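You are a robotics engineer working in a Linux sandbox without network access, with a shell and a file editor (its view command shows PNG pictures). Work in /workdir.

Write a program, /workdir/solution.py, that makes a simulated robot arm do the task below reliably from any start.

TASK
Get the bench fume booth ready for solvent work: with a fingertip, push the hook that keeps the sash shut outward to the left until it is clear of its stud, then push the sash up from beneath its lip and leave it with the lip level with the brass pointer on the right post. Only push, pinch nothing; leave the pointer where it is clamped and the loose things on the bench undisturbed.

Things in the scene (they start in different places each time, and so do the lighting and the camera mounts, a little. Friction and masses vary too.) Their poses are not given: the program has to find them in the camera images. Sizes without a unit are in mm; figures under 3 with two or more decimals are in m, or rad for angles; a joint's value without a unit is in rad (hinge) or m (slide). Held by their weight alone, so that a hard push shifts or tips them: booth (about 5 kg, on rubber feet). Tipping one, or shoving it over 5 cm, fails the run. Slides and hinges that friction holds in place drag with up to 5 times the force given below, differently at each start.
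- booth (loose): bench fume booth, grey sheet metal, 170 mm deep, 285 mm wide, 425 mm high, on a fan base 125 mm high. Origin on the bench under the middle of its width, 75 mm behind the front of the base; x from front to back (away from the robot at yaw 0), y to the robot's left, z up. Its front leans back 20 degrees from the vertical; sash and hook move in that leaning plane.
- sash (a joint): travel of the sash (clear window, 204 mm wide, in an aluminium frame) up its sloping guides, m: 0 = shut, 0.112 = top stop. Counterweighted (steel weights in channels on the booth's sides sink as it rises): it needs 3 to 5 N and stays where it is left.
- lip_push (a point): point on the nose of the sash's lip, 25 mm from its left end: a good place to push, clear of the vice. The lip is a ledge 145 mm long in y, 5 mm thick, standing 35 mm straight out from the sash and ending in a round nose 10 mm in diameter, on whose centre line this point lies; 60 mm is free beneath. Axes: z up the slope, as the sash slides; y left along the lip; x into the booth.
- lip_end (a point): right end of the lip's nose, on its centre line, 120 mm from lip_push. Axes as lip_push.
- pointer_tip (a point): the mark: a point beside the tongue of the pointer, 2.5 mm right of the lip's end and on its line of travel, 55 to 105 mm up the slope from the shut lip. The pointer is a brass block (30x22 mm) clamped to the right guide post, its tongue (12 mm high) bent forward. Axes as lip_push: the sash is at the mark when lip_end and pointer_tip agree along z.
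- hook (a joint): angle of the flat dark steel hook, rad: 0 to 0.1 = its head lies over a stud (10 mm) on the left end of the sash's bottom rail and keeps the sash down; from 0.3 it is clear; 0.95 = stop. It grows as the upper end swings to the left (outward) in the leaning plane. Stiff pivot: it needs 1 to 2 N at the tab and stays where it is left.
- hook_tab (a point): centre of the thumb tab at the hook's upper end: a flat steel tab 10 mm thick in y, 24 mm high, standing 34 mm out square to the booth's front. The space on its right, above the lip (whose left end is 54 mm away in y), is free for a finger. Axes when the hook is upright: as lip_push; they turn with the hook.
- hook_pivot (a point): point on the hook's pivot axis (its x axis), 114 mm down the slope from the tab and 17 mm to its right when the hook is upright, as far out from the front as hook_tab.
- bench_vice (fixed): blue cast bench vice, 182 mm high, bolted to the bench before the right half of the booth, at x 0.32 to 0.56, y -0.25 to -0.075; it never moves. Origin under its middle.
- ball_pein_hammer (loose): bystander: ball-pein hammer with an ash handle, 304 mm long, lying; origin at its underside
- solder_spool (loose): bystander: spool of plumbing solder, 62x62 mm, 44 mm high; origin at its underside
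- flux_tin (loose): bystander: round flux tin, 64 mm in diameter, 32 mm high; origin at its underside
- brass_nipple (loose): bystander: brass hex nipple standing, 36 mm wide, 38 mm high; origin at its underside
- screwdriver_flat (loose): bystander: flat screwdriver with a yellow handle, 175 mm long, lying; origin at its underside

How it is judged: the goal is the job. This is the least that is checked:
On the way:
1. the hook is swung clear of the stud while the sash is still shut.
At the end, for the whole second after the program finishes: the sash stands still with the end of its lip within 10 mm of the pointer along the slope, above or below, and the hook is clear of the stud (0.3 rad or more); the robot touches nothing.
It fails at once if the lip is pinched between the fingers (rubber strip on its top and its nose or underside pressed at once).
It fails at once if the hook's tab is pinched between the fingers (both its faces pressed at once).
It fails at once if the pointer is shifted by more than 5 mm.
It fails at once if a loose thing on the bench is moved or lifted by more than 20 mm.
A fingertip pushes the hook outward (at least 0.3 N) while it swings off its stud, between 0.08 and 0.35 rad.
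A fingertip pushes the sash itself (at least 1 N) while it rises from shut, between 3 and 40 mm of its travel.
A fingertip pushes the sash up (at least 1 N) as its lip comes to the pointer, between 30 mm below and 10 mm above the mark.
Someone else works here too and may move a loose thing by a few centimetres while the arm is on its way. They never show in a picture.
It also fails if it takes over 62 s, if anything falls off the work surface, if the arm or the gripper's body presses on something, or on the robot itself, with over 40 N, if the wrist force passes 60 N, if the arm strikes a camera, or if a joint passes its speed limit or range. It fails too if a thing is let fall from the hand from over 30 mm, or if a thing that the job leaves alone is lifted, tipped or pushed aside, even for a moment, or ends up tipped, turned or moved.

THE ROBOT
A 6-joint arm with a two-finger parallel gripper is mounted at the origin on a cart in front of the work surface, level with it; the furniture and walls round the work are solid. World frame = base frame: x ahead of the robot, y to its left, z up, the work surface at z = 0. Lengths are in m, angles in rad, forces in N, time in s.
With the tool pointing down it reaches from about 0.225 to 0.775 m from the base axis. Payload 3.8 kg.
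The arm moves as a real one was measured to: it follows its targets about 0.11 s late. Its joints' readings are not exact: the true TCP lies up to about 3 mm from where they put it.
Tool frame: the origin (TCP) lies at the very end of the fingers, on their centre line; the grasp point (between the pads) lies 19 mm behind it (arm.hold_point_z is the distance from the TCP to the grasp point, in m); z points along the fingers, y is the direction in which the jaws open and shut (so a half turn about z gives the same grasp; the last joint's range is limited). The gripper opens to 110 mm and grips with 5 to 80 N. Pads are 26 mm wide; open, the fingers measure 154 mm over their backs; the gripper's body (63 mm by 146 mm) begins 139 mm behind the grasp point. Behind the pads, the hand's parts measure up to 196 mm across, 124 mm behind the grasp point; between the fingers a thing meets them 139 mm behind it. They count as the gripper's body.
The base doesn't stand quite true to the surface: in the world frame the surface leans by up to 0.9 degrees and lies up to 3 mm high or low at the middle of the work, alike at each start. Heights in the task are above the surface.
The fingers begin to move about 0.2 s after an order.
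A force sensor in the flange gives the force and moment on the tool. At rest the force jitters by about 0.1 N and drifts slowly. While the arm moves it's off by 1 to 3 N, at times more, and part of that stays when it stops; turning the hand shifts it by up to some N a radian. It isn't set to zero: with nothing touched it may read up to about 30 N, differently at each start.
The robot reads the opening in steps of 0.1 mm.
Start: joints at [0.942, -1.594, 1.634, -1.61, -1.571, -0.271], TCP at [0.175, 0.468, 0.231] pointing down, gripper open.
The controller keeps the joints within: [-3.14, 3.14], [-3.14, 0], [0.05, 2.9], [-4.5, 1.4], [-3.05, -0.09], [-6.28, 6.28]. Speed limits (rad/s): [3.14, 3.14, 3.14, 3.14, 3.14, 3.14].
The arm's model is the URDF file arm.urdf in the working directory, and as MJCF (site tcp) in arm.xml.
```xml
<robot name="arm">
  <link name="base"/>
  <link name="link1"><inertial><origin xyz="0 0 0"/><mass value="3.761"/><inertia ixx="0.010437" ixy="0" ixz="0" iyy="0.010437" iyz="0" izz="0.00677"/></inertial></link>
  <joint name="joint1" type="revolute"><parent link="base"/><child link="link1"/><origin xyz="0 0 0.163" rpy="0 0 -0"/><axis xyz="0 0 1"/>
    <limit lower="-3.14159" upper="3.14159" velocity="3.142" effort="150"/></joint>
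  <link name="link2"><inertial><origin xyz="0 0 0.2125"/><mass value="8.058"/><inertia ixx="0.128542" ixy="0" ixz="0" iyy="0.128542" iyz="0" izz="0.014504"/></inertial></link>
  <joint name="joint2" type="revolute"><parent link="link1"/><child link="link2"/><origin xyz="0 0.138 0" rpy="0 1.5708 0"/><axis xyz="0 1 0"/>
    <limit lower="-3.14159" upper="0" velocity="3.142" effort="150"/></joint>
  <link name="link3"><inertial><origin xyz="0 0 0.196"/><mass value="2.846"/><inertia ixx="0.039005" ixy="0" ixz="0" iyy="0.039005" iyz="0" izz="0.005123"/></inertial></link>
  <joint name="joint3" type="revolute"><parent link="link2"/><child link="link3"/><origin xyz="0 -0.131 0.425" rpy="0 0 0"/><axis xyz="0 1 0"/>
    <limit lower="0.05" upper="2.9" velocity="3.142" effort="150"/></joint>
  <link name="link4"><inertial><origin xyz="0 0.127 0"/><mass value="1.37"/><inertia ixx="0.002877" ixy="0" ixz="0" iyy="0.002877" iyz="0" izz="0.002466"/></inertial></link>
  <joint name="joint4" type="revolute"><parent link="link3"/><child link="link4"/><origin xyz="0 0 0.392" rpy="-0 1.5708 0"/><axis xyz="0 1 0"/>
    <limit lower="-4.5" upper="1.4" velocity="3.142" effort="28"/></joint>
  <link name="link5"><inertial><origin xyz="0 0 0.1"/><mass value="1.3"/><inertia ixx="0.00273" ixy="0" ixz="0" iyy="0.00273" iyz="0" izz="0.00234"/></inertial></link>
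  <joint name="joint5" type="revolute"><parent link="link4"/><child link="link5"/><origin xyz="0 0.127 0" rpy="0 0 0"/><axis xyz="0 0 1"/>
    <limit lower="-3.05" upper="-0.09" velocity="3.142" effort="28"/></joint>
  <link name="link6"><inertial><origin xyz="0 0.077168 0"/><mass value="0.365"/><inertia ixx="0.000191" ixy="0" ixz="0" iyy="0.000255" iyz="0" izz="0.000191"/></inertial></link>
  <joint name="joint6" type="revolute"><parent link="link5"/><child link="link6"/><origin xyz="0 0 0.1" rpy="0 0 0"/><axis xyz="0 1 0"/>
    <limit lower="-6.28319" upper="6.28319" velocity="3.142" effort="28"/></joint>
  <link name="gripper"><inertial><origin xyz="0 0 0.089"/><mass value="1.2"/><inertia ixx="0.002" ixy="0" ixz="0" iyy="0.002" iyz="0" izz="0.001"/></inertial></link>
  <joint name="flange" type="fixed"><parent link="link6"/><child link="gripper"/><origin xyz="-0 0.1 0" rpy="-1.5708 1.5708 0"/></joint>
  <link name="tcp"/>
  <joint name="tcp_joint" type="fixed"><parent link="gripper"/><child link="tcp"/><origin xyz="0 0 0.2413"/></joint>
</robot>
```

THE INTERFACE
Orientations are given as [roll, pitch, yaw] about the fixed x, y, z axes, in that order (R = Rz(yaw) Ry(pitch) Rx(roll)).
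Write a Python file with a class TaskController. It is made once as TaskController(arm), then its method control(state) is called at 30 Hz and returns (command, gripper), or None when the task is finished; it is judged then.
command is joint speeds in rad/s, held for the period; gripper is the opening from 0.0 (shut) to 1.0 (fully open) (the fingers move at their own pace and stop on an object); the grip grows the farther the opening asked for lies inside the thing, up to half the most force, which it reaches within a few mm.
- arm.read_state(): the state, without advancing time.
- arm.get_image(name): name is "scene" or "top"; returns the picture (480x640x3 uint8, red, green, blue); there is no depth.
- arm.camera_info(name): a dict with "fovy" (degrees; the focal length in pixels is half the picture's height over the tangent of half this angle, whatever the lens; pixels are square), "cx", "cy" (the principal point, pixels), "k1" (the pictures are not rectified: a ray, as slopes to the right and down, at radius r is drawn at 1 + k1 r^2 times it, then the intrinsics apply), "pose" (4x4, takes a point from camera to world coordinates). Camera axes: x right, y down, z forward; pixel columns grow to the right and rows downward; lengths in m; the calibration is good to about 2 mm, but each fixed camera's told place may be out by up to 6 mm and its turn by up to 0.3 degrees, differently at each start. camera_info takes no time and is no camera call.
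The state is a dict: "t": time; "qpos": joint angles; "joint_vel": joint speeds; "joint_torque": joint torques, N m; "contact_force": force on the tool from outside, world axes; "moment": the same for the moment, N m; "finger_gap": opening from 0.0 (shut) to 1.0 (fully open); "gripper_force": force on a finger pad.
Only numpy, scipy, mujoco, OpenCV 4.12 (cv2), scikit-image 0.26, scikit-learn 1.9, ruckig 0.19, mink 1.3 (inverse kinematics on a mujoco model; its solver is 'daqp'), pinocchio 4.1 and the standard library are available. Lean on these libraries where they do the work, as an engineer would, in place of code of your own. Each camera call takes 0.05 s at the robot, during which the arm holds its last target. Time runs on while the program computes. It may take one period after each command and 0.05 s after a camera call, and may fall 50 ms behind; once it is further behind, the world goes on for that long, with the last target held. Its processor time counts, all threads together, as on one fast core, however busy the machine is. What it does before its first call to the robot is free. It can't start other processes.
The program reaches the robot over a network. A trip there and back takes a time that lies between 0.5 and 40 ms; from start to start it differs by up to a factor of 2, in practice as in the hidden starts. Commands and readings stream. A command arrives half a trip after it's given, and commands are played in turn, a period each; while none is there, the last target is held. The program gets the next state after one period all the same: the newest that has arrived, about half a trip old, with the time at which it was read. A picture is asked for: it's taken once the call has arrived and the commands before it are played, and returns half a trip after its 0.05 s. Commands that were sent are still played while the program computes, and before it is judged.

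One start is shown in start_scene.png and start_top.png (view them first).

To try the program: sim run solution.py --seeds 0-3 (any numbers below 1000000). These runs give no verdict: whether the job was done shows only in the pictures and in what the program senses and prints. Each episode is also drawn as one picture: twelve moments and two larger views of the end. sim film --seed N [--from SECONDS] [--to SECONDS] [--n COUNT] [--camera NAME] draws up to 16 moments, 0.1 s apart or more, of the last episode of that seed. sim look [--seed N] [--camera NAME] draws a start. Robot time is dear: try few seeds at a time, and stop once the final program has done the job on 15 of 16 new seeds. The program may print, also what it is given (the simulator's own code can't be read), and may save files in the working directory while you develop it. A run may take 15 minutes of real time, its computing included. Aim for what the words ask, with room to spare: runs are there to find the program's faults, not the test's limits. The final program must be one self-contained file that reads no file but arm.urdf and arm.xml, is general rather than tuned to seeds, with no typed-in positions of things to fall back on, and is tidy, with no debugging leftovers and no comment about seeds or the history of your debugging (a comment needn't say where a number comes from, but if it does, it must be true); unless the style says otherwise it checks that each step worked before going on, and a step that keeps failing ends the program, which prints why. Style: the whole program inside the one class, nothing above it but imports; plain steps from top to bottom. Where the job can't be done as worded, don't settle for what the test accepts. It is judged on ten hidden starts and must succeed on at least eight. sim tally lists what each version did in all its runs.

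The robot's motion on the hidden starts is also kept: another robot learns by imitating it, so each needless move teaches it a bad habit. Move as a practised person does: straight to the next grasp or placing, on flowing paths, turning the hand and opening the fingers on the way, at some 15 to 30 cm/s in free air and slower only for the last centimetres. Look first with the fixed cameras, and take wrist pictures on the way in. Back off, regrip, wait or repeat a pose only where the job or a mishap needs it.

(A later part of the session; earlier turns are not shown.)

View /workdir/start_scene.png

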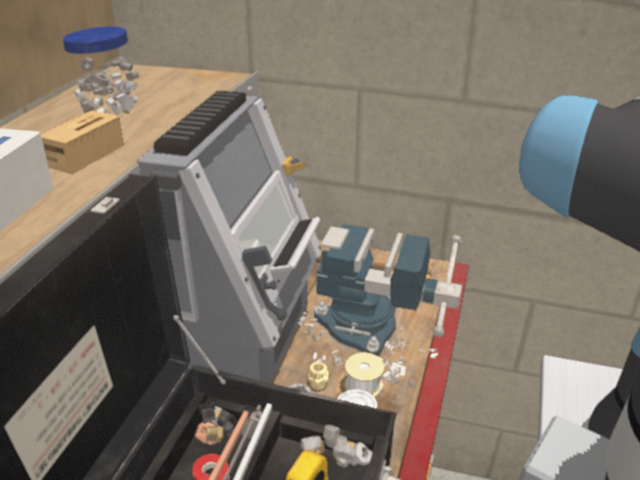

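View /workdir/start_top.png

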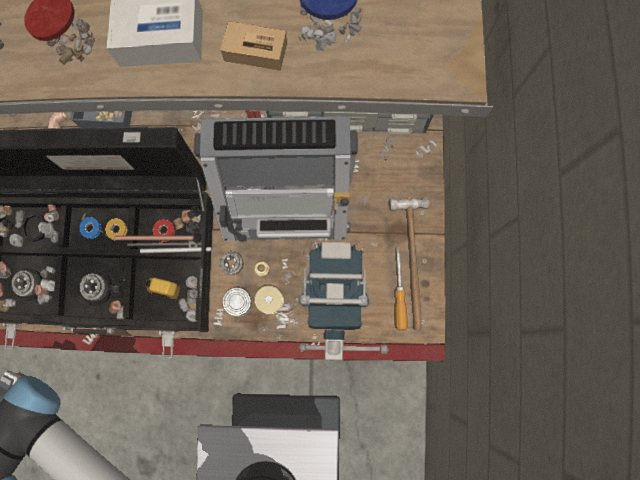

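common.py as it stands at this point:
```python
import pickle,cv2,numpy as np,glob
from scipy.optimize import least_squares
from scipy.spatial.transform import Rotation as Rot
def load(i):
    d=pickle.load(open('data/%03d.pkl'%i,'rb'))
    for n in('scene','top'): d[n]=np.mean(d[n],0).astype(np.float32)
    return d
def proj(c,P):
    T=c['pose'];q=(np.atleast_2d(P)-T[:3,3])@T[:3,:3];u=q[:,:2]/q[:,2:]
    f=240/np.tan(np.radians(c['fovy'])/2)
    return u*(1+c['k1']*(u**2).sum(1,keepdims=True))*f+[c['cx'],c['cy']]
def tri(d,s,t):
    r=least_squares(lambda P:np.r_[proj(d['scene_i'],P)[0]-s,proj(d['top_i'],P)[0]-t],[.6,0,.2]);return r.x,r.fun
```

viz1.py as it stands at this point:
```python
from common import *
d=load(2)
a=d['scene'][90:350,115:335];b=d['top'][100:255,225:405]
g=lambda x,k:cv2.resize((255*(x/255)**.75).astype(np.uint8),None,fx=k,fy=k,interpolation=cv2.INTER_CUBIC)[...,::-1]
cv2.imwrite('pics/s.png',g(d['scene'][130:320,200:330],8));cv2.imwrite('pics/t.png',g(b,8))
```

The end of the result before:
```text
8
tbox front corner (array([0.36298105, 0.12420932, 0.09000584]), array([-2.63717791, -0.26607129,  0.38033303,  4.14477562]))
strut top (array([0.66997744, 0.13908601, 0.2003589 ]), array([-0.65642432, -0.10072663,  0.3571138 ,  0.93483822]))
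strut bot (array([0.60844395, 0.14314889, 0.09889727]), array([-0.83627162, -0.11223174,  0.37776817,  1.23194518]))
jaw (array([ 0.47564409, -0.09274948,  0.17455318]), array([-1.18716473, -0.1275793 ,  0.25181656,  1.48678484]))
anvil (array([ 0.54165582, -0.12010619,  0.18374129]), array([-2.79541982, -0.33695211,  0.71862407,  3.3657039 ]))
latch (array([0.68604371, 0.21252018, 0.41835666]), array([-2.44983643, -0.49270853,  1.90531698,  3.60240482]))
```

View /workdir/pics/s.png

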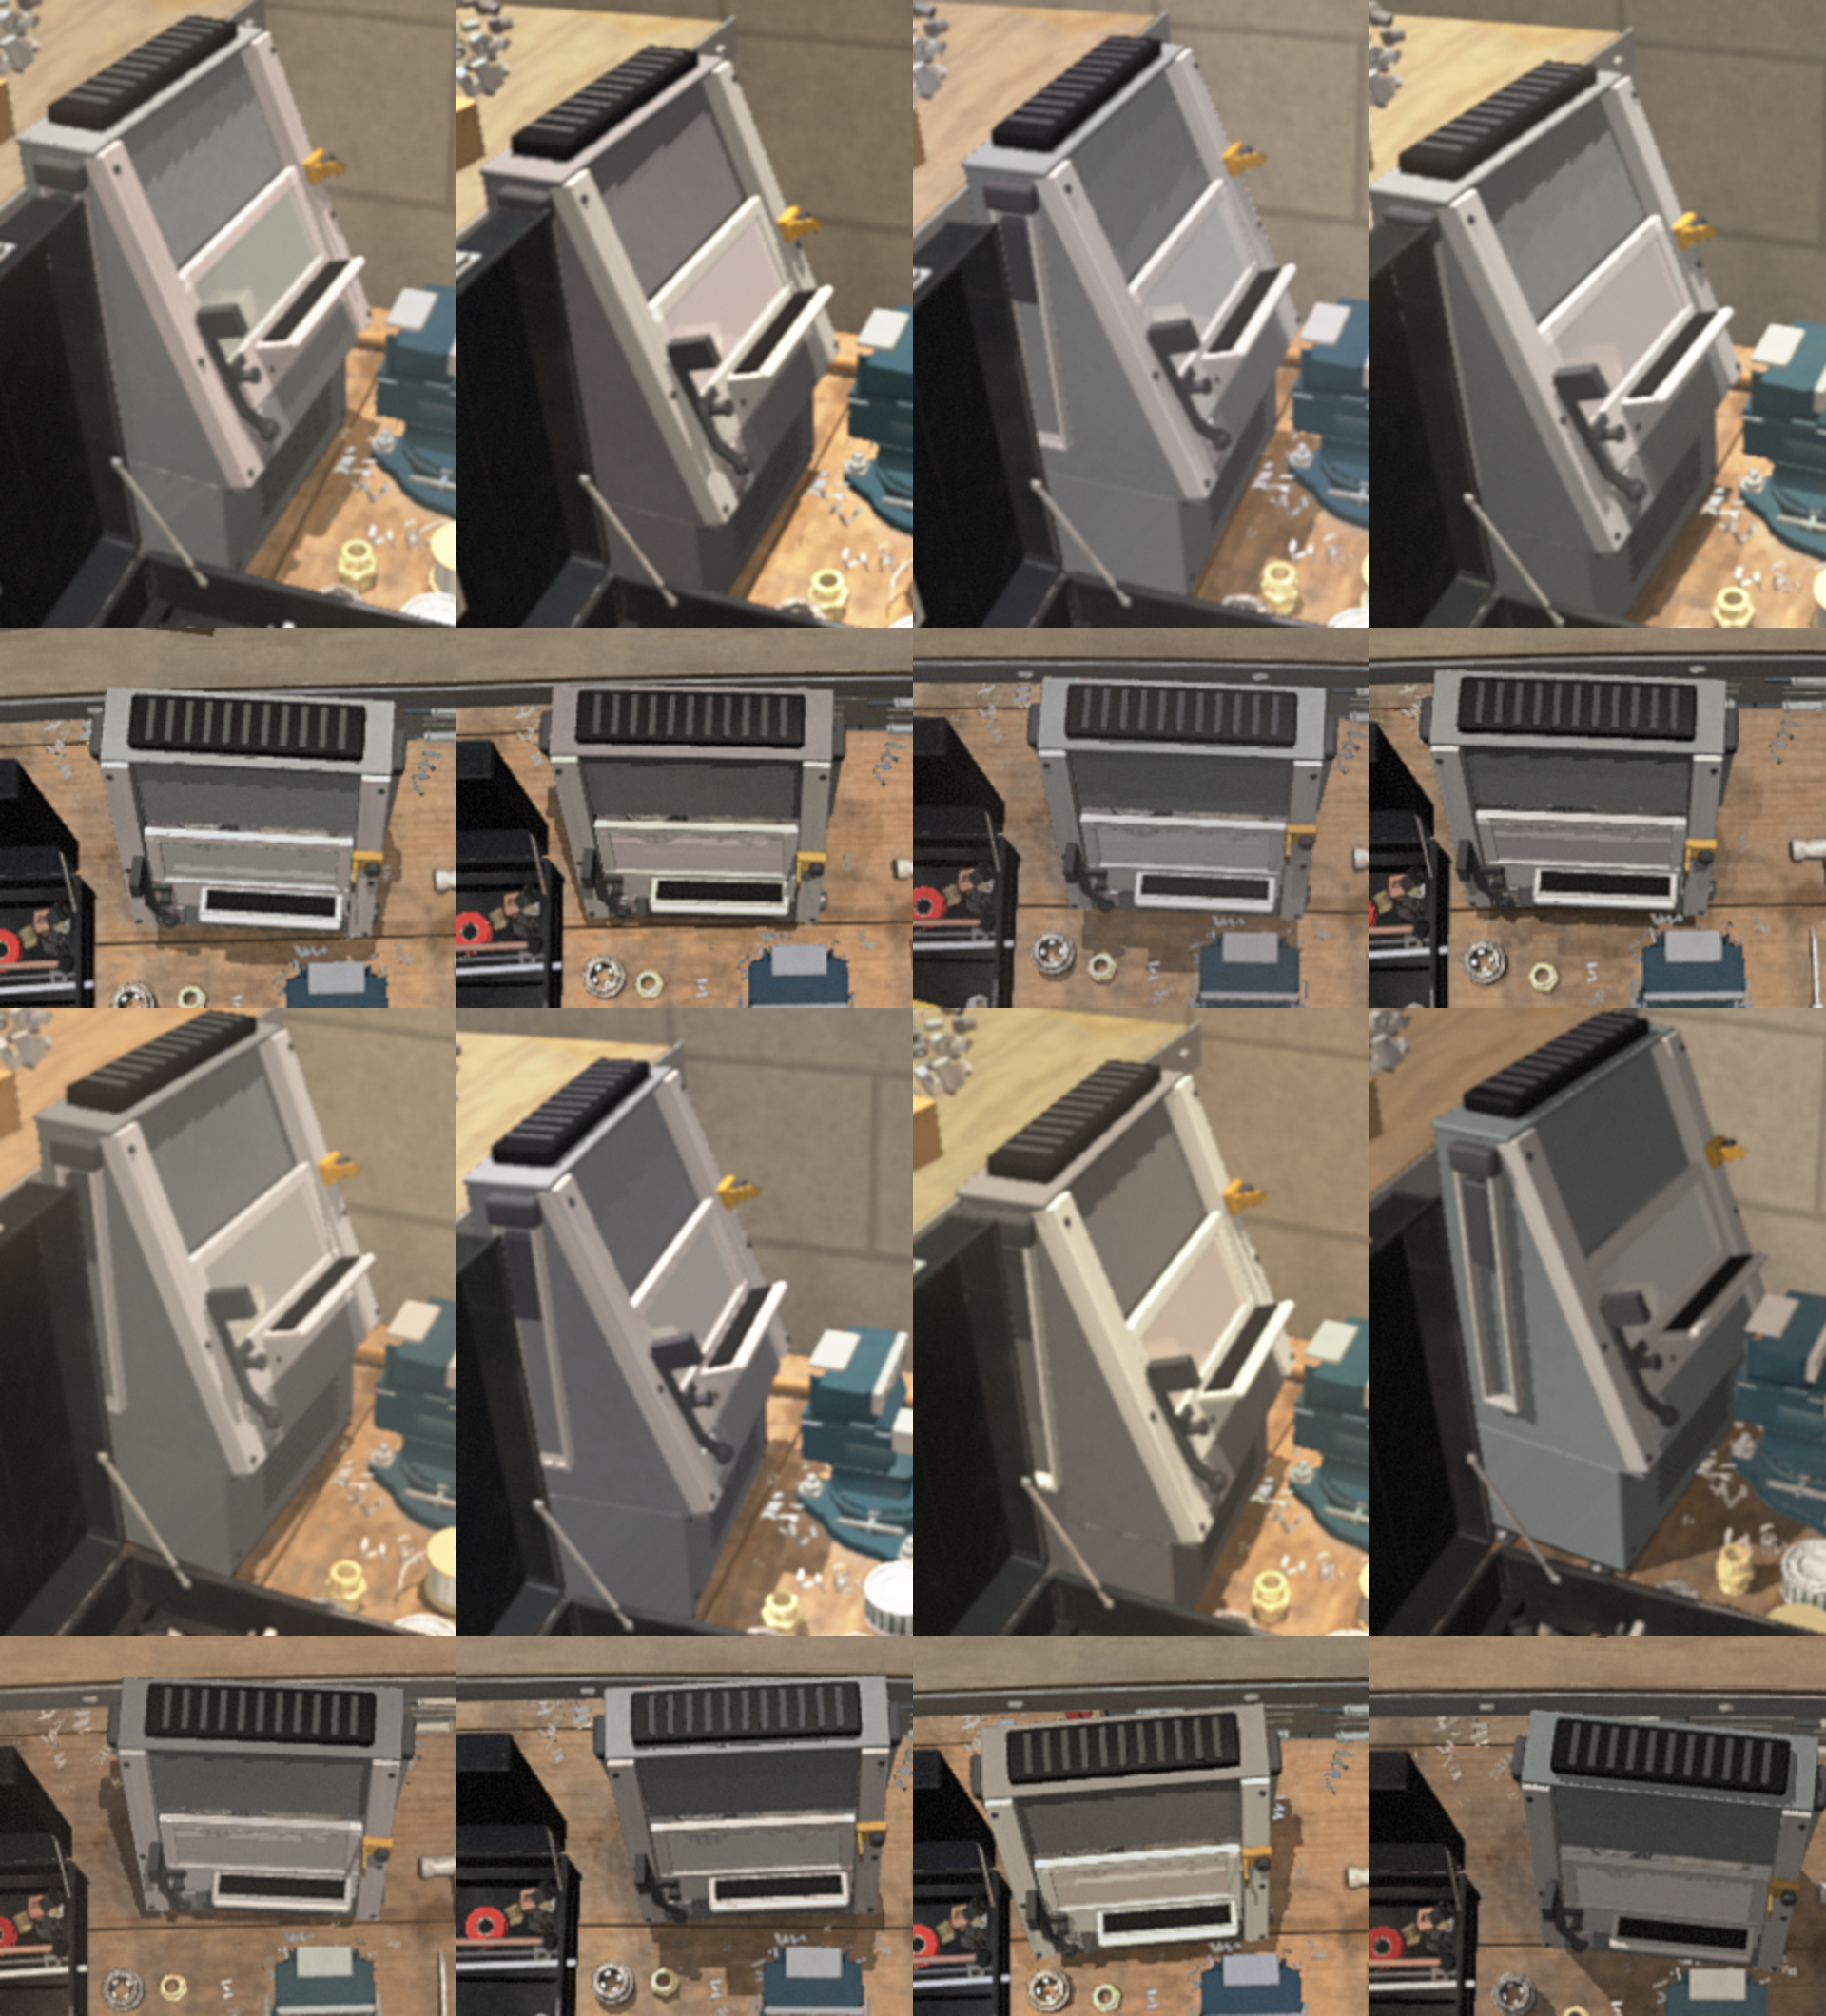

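```bash
cd /workdir; cat > calib.py <<'E'
from common import *
from scipy.ndimage import map_coordinates as mc
import time
c20,s20=np.cos(np.radians(20)),np.sin(np.radians(20))
LEAN=Rot.from_euler('y',20,degrees=True).as_matrix()
# booth frame: level axes, origin at lip_push (shut). g in mm
names='sx0 sx1 sz0 sz1 sy1 gx0 gx1 gz gy gp gw sx_ stz sbz sy H tx ty'.split()
def rect(o,u,v,nu,nv,sign):
    P=[];D=[];N=[]
    for a,b,n in((u,v,nu),(v,u,nv)):
        for s in(-1,1):
            for t in (np.linspace(-.75,.75,n) if n>1 else [0]*n):
                P.append(o+s*b+t*a);D.append(a/np.linalg.norm(a));N.append(sign*s*b/np.linalg.norm(b))
    return np.array(P),np.array(D),np.array(N)
def model(g):
    sx0,sx1,sz0,sz1,sy1,gx0,gx1,gz,gy,gp,gw=g[:11]
    a=LEAN@[sx0,0,sz0];b=LEAN@[sx1,0,sz1]
    L=[rect((a+b)/2+[0,-47.5,0],np.array([0,sy1,0]),(b-a)/2,12,4,1)]
    for k in range(-5,6):L.append(rect(np.array([(gx0+gx1)/2,gy+k*gp,gz]),np.array([(gx1-gx0)/2,0,0]),np.array([0,gw,0]),2,1,-1))
    P,D,N=[np.vstack(x) for x in zip(*L)];return P/1000,D,N
g0=np.array([9,30,3.5,3.5,66.5,123,160,208,-26.5,17.6,3.,])
def world(p,P,k,H=.218,tilt=(0,0)):
    R=Rot.from_rotvec([*tilt,0])*Rot.from_euler('z',p[2])
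    W=R.apply(P)+[p[0],p[1],H]
    return W
def cam(d,k,p):
    c=dict(d[('scene_i','top_i')[k]]);T=c['pose'].copy();e=p[3+6*k:9+6*k]
    T[:3,3]+=e[:3];T[:3,:3]=Rot.from_rotvec(e[3:]).as_matrix()@T[:3,:3];c['pose']=T;return c
def logim(a,s=.6):return cv2.GaussianBlur(np.log(a.mean(2)+12),(0,0),s)
def samp(L,uv):return mc(L,[uv[...,1],uv[...,0]],order=1,mode='nearest')
def coarse(d):
    P,D,N=model(g0);L=logim(d['top'],1);best=(-9,)
    X,Y=np.meshgrid(np.arange(.5,.66,.003),np.arange(-.12,.06,.003));O=np.c_[X.ravel(),Y.ravel(),0*X.ravel()]
    for yaw in np.radians(np.arange(-12,13,1.5)):
        f=lambda Q:samp(L,proj(d['top_i'],(world([0,0,yaw],Q,1)[None]+O[:,None]).reshape(-1,3))).reshape(len(O),-1)
        s=np.clip(f(P+.003*N)-f(P-.003*N),-.5,.5).mean(1);i=s.argmax()
        if s[i]>best[0]:best=(s[i],O[i,0],O[i,1],yaw)
    p=np.r_[best[1:],np.zeros(12)];L=logim(d['scene'],.8)
    f=lambda Q:proj(d['scene_i'],world(p,Q,0));a=f(P+.003*N);b=f(P-.003*N)
    S=np.mgrid[-14:15,-14:15].reshape(2,-1).T[:,None];s=np.clip(samp(L,a+S)-samp(L,b+S),-.5,.5).mean(1);sh=S[s.argmax(),0]
    print(np.round(best,3),s.max().round(2),sh);return p,sh
def edges(d,k,p,g,H,tilt,sh=0,r=2):
    P,D,N=model(g);c=cam(d,k,p);f=lambda Q:proj(c,world(p,Q,k,H,tilt))
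    u=f(P);t=f(P+.001*D)-u;t/=np.linalg.norm(t,axis=1)[:,None];n=t[:,::-1]*[1,-1];n*=np.sign(((f(P+.001*N)-u)*n).sum(1))[:,None];u=u+sh
    s=np.arange(-r-.5,r+.51,.25);I=cv2.GaussianBlur(d[('scene','top')[k]].mean(2),(0,0),.6)
    pr=samp(I,u[:,None]+s[:,None]*n[:,None]);G=pr[:,4:]-pr[:,:-4];s=s[2:-2]
    w=np.clip(G-.6*G.max(1,keepdims=True),0,None)+1e-9;o=(w*s).sum(1)/w.sum(1)
    return u+o[:,None]*n,n,G.max(1)>3
if __name__=='__main__':
    Ds=[load(i) for i in range(12)];cs=[coarse(d) for d in Ds];ps=np.array([c[0] for c in cs]);G=np.r_[g0,218,0,0]
    from scipy.sparse import lil_matrix
    for it in range(5):
        E=[[edges(d,k,p,G[:11],G[11]/1000,G[12:]/1000,c[1]*(it==0)*(k==0),3 if it==0 else 2) for k in(0,1)] for d,p,c in zip(Ds,ps,cs)]
        def res(z):
            G=z[:14];P=model(G)[0];r=[]
            for d,p,e in zip(Ds,z[14:].reshape(-1,15),E):
                for k in(0,1):r.append(((proj(cam(d,k,p),world(p,P,k,G[11]/1000,G[12:]/1000))-e[k][0])*e[k][1]).sum(1)*e[k][2]/.6)
                r.append(p[3:]/np.tile([.003]*3+[.003]*3,2))
            r.append([(G[0]-9)*10,(G[2]-3.5)*10]);return np.concatenate(r)
        z=np.r_[G,ps.ravel()];n=(len(res(z))-2)//12;S=np.zeros((12*n+2,len(z)));S[:,:14]=1
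        for i in range(12):S[i*n:i*n+n,14+15*i:29+15*i]=1
        from scipy.optimize._numdiff import approx_derivative as ad,group_columns as gc
        gr=gc(S);r=least_squares(res,z,jac=lambda z:ad(res,z,sparsity=(S,gr)).toarray(),loss='soft_l1',x_scale='jac',max_nfev=15)
        G=r.x[:14];ps=r.x[14:].reshape(-1,15);print(G.round(2),r.fun.std()*.6)
    np.set_printoptions(linewidth=200,suppress=True);print((ps*1000).round(1))
    pickle.dump((G,ps),open('cal.pkl','wb'))
    o=[]
    for i in (2,11):
      for k in(0,1):
        d=Ds[i];u=proj(cam(d,k,ps[i]),world(ps[i],model(G)[0],k,G[11]/1000,G[12:]/1000));a=(u.mean(0)-[90,70]).astype(int)
        im=cv2.resize(d[('scene','top')[k]][a[1]:a[1]+200,a[0]:a[0]+190],None,fx=5,fy=5,interpolation=cv2.INTER_CUBIC).clip(0,255).astype(np.uint8)
        for q in u:cv2.circle(im,tuple(((q-a+.5)*5-.5).round().astype(int)),2,(255,0,0),-1)
        o.append(im)
    cv2.imwrite('pics/s.png',np.vstack([np.hstack(o[:2]),np.hstack(o[2:])])[...,::-1])
E
time python3 calib.py
```

View /workdir/pics/s.png

```text
[ 0.299  0.548 -0.063  0.   ] 0.21 [-6  4]
[ 0.411  0.56  -0.012  0.079] 0.2 [-9 10]
[ 0.429  0.578 -0.048 -0.105] 0.17 [-4  9]
[ 0.428  0.563 -0.048 -0.079] 0.21 [-1 10]
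[ 0.389  0.581 -0.03  -0.105] 0.19 [-10   2]
[ 0.36   0.578 -0.015 -0.052] 0.21 [-10   2]
[ 0.333  0.569 -0.051 -0.026] 0.19 [-7  3]
[ 0.357  0.572 -0.009 -0.052] 0.19 [-3  6]
[ 0.403  0.587 -0.054 -0.079] 0.17 [-5  3]
[ 0.349  0.587 -0.06   0.052] 0.18 [0 9]
[ 0.391  0.557 -0.015  0.052] 0.19 [-6  2]
[ 0.401  0.554 -0.06  -0.105] 0.21 [-8  4]
[  8.68  30.84   3.29   5.1   66.66 121.57 159.33 206.13 -26.44  17.08
   3.17 217.28  -0.52   0.98] 0.7494377773653086
[  9.    30.96   3.5    5.11  66.9  128.65 166.7  200.49 -24.93  17.23
   3.28 211.64   7.69 -21.07] 0.39693274976657433
[  9.    31.09   3.5    4.87  66.8  129.41 167.43 197.05 -24.38  17.26
   3.28 214.97  10.53 -19.86] 0.3809922549378357
[  9.    31.24   3.5    4.67  66.79 129.7  167.72 195.51 -24.31  17.26
   3.3  216.05  10.87 -18.69] 0.3940440782932556
[  9.    31.27   3.5    4.56  66.75 130.09 168.13 194.49 -24.42  17.26
   3.3  216.88  10.36 -20.47] 0.38698747261190464
[[ 545.2  -56.7   18.7   -0.8   -5.4   -7.8    3.8   -0.2   -2.     0.8    5.4    4.4    3.3    4.1    0.9]
 [ 563.    -5.3   88.2   -2.5   -4.9   -1.6    2.7   -3.3   -2.5    2.5    4.9    5.     2.7    1.6    0.3]
 [ 572.7  -30.7 -100.5    3.   -11.8  -12.1    0.4   -4.7    0.    -3.    11.8    1.9    4.1    3.7    1.5]
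 [ 557.6  -37.6  -81.9    0.5   -3.8   -6.3   -1.    -7.7   -0.8   -0.5    3.8    1.3    3.8    5.     1. ]
 [ 585.3  -24.9  -85.    -0.9   -2.8  -15.4    1.9  -10.    -4.5    0.9    2.8    9.     2.1    0.     2. ]
 [ 581.   -12.4  -42.7   -0.6   -1.7   -2.6    6.     4.1   -1.8    0.6    1.7    8.5    0.9    1.2    1.1]
 [ 569.3  -41.6  -21.9   -0.9   -2.4  -10.6    2.9   -0.8   -1.1    0.9    2.4    3.     5.9    1.5    0.3]
 [ 566.8   -2.5  -50.9    0.4   -2.3   -4.1    2.3   -0.1   -0.4   -0.4    2.3    3.7    2.2    6.7    0.7]
 [ 584.   -45.9  -73.3    1.1   -5.7  -12.5    0.9   -2.4   -0.7   -1.1    5.7    5.1    0.9    3.6    1.4]
 [ 585.8  -60.1   53.2    1.3   -0.3    1.3    3.3   -8.7    0.4   -1.3    0.3    3.4   -0.     2.     0.6]
 [ 558.3   -9.2   56.    -0.1   -3.9  -10.2    3.5   -1.    -1.5    0.1    3.9    2.7    1.9    0.3    1.2]
 [ 555.5  -52.4  -92.5   -0.7   -3.9   -8.5    5.6   -7.6   -3.6    0.7    3.9    5.5    3.9    0.4    2. ]]

real	0m37.256s
user	2m1.520s
sys	0m3.191s
```

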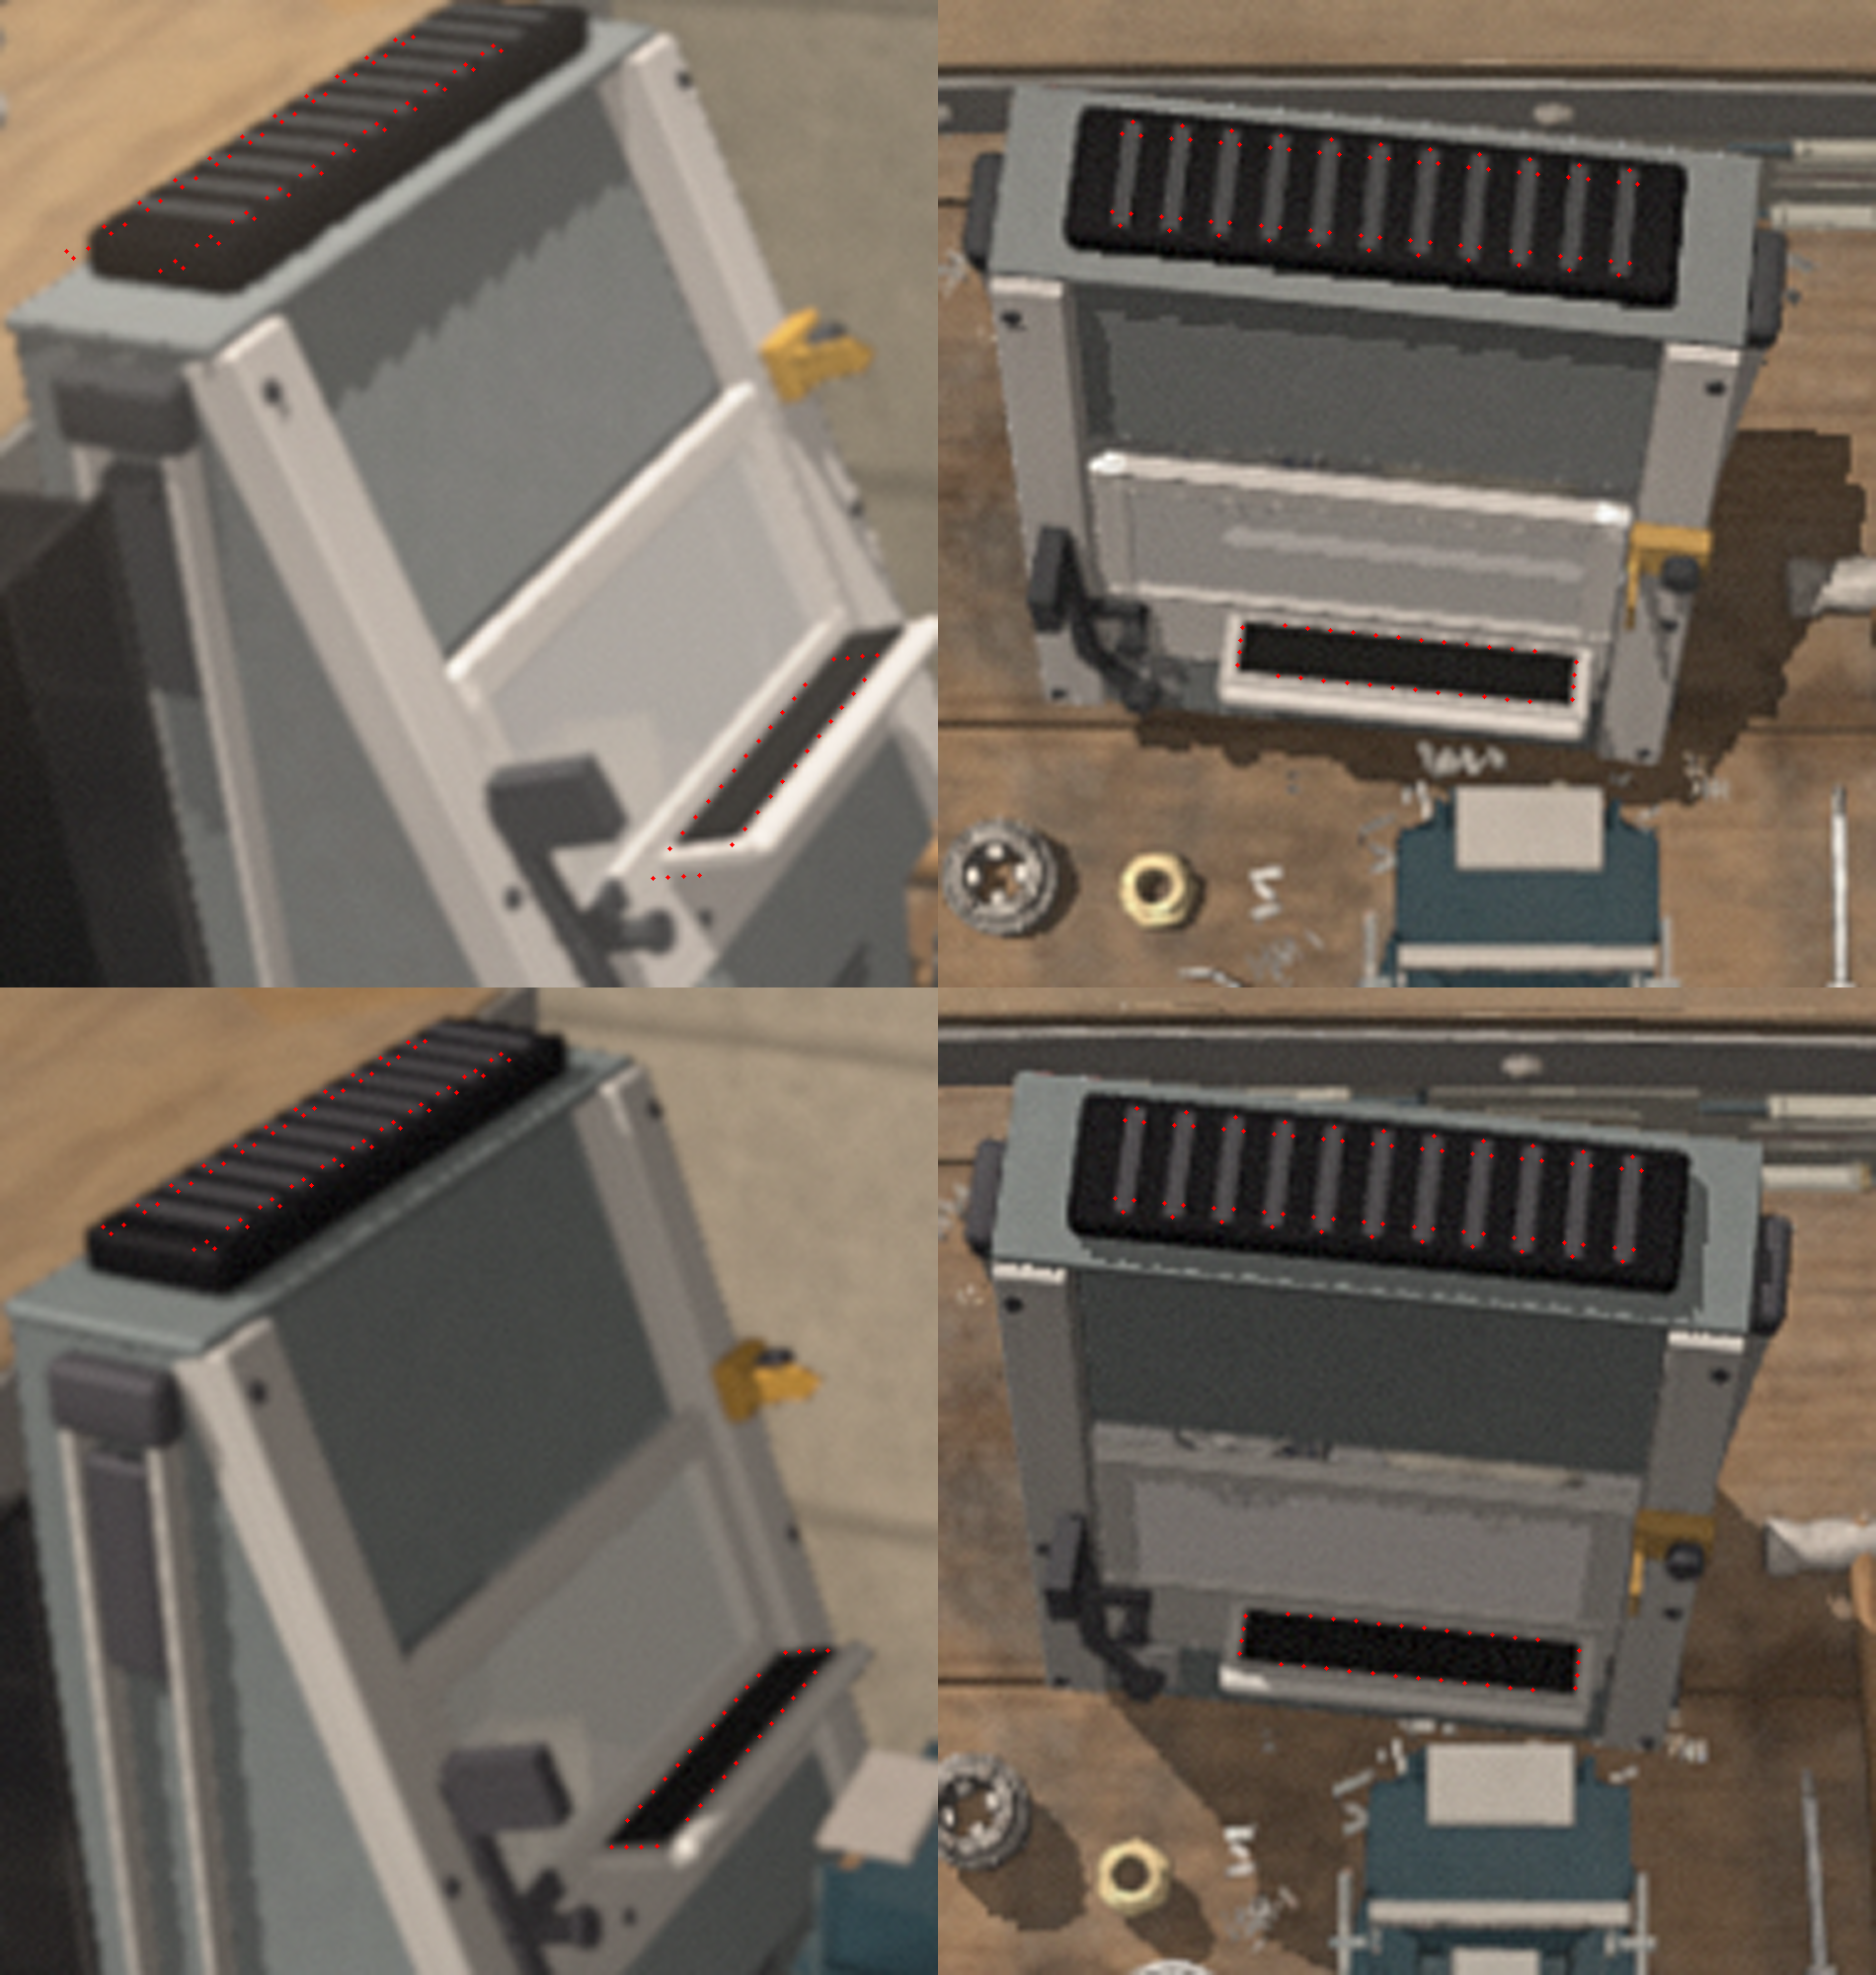

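```bash
cd /workdir; cat > t2.py <<'E'
from calib import *
G,ps=pickle.load(open('cal.pkl','rb'));d=load(2);i=2
A=[(proj(cam(d,k,ps[i]),world(ps[i],model(G)[0],k,G[11]/1000,G[12:]/1000)).mean(0)-[90,70]).astype(int) for k in(0,1)]
f=lambda s,t:tri(d,(np.array(s)*1900/1876+.5)/5-.5+A[0],(np.array(t)*1900/1876-[950,0]+.5)/5-.5+A[1])[0]
o=f((733,842),(1238,671));R=Rot.from_euler('z',.098)
for n,s,t in[('slat1 back',(152,208),(1132,122)),('slat1 front',(243,218),(1120,226)),('TL',(272,392),(1011,318)),('TR',(684,78),(1716,388)),('MR',(856,508),(1668,625))]:
    p=R.apply(f(s,t)-o)*1000+LEAN@[9,19,3.5];print(n,p.round(1),(p@LEAN).round(1))
E
python3 t2.py
```

```text
slat1 back [156.7  56.3 207.3] [ 76.3  56.3 248.4]
slat1 front [122.2  57.7 208. ] [ 43.7  57.7 237.3]
TL [ 94.2  95.5 177.2] [ 28.   95.5 198.7]
TR [  94.2 -149.8  174.7] [  28.8 -149.8  196.3]
MR [  39.9 -147.3   24.2] [  29.2 -147.3   36.4]
```

```bash
cd /workdir; sed -i 's/123,160,208,-26.5,17.6,3.,/121.5,157.5,206.5,-26.5,16.8,3.,/; s/-.75,.75,n)/-.75,.75,n) if n>2 else [-.4,.4] if n==2 else [0]*n) if 1 else (0/' calib.py; sed -i 's/for t in (np.linspace.*/for t in ((np.arange(n)+.5)\/n*2-1)*.9:/' calib.py; sed -i 's/G=np.r_\[g0,218,0,0\]/G=np.r_[g0,216,8,0]/' calib.py; OMP_NUM_THREADS=1 python3 calib.py
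```

View /workdir/pics/s.png

```text
[ 0.342  0.551 -0.063  0.   ] 0.25 [ 0 -1]
[ 0.481  0.563 -0.012  0.079] 0.23 [-4  4]
[ 0.478  0.581 -0.048 -0.105] 0.2 [ 6 -1]
[ 0.454  0.566 -0.048 -0.079] 0.27 [5 5]
[ 0.475  0.584 -0.03  -0.105] 0.23 [-3 -3]
[ 0.444  0.581 -0.015 -0.052] 0.26 [-3 -3]
[ 0.381  0.569 -0.051 -0.026] 0.25 [-3 -3]
[ 0.434  0.575 -0.009 -0.052] 0.24 [3 1]
[ 0.474  0.59  -0.054 -0.079] 0.2 [ 1 -1]
[ 0.397  0.59  -0.06   0.052] 0.21 [8 0]
[ 0.439  0.56  -0.015  0.052] 0.23 [-1 -3]
[ 0.47   0.554 -0.06  -0.105] 0.25 [-3 -1]
[  9.1   31.05   3.48   5.51  66.64 119.26 156.18 207.43 -25.45  16.96
   3.14 216.7   11.61   9.86] 0.8573246440107215
[  9.    30.68   3.5    6.12  66.49 116.08 153.77 209.83 -26.36  16.96
   3.23 220.1    2.33  20.63] 0.46350968285218
[  9.    30.9    3.5    5.18  66.56 123.9  161.67 204.97 -26.16  16.99
   3.24 219.21   2.99 -13.76] 0.3154139631720003
[  9.    30.96   3.5    5.04  66.53 124.35 162.16 204.16 -26.22  16.99
   3.24 220.16   2.61 -16.31] 0.3223257433371571
[  9.    30.97   3.5    4.95  66.51 125.15 162.97 203.43 -26.16  16.99
   3.24 220.5    2.79 -20.13] 0.3358984110754868
[[ 547.9  -63.3   15.9   -0.9   -0.8   -0.1   -0.6    2.7   -0.5    0.9    0.8   -1.1    1.8    1.1   -0.2]
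 [ 572.5  -18.8   87.8   -8.6    2.6    8.4    5.   -19.8   -1.1    8.6   -2.6    0.2   -1.7   -2.1   -1.1]
 [ 576.7  -49.8 -101.7    4.     1.4    0.3   -1.9   -0.5    3.    -4.    -1.4   -2.4   -0.4   -1.1   -0.2]
 [ 560.8  -46.8  -83.3    2.     0.4    4.1   -5.9    0.     1.6   -2.    -0.4   -3.8    0.2    0.4   -0. ]
 [ 587.4  -32.9  -87.7   -0.3    0.7   -1.6    0.2   -0.1   -1.2    0.3   -0.7    2.9   -1.1   -3.3    0.9]
 [ 579.7  -22.5  -43.4    0.9    2.2   14.4    3.    22.5    0.3   -0.9   -2.2    2.5   -3.5   -0.3    0.6]
 [ 571.5  -49.5  -24.7   -0.5    0.2   -1.3   -0.1    4.     0.4    0.5   -0.2   -2.6    2.1   -1.5   -0.9]
 [ 571.7   -8.6  -55.2    1.1    0.3    1.5   -2.6    0.5    1.7   -1.1   -0.3   -0.8   -0.3    1.6   -0.7]
 [ 587.6  -54.9  -76.5    0.9   -0.3    0.1   -1.2    2.6    0.8   -0.9    0.3   -0.3   -1.6   -0.1   -0.1]
 [ 582.4  -62.1   51.3    3.8    0.7    0.2   -3.4    1.7    1.9   -3.8   -0.7   -1.5   -0.8    1.4    0.4]
 [ 560.6  -15.8   53.7    0.1   -0.2   -1.8   -0.5    3.3   -0.1   -0.1    0.2   -2.    -0.1   -2.6    0.1]
 [ 558.7  -61.9  -94.6   -0.2    0.8    1.1   -0.2   -0.3   -0.4    0.2   -0.8    0.2    0.2   -3.5    0.3]]
```

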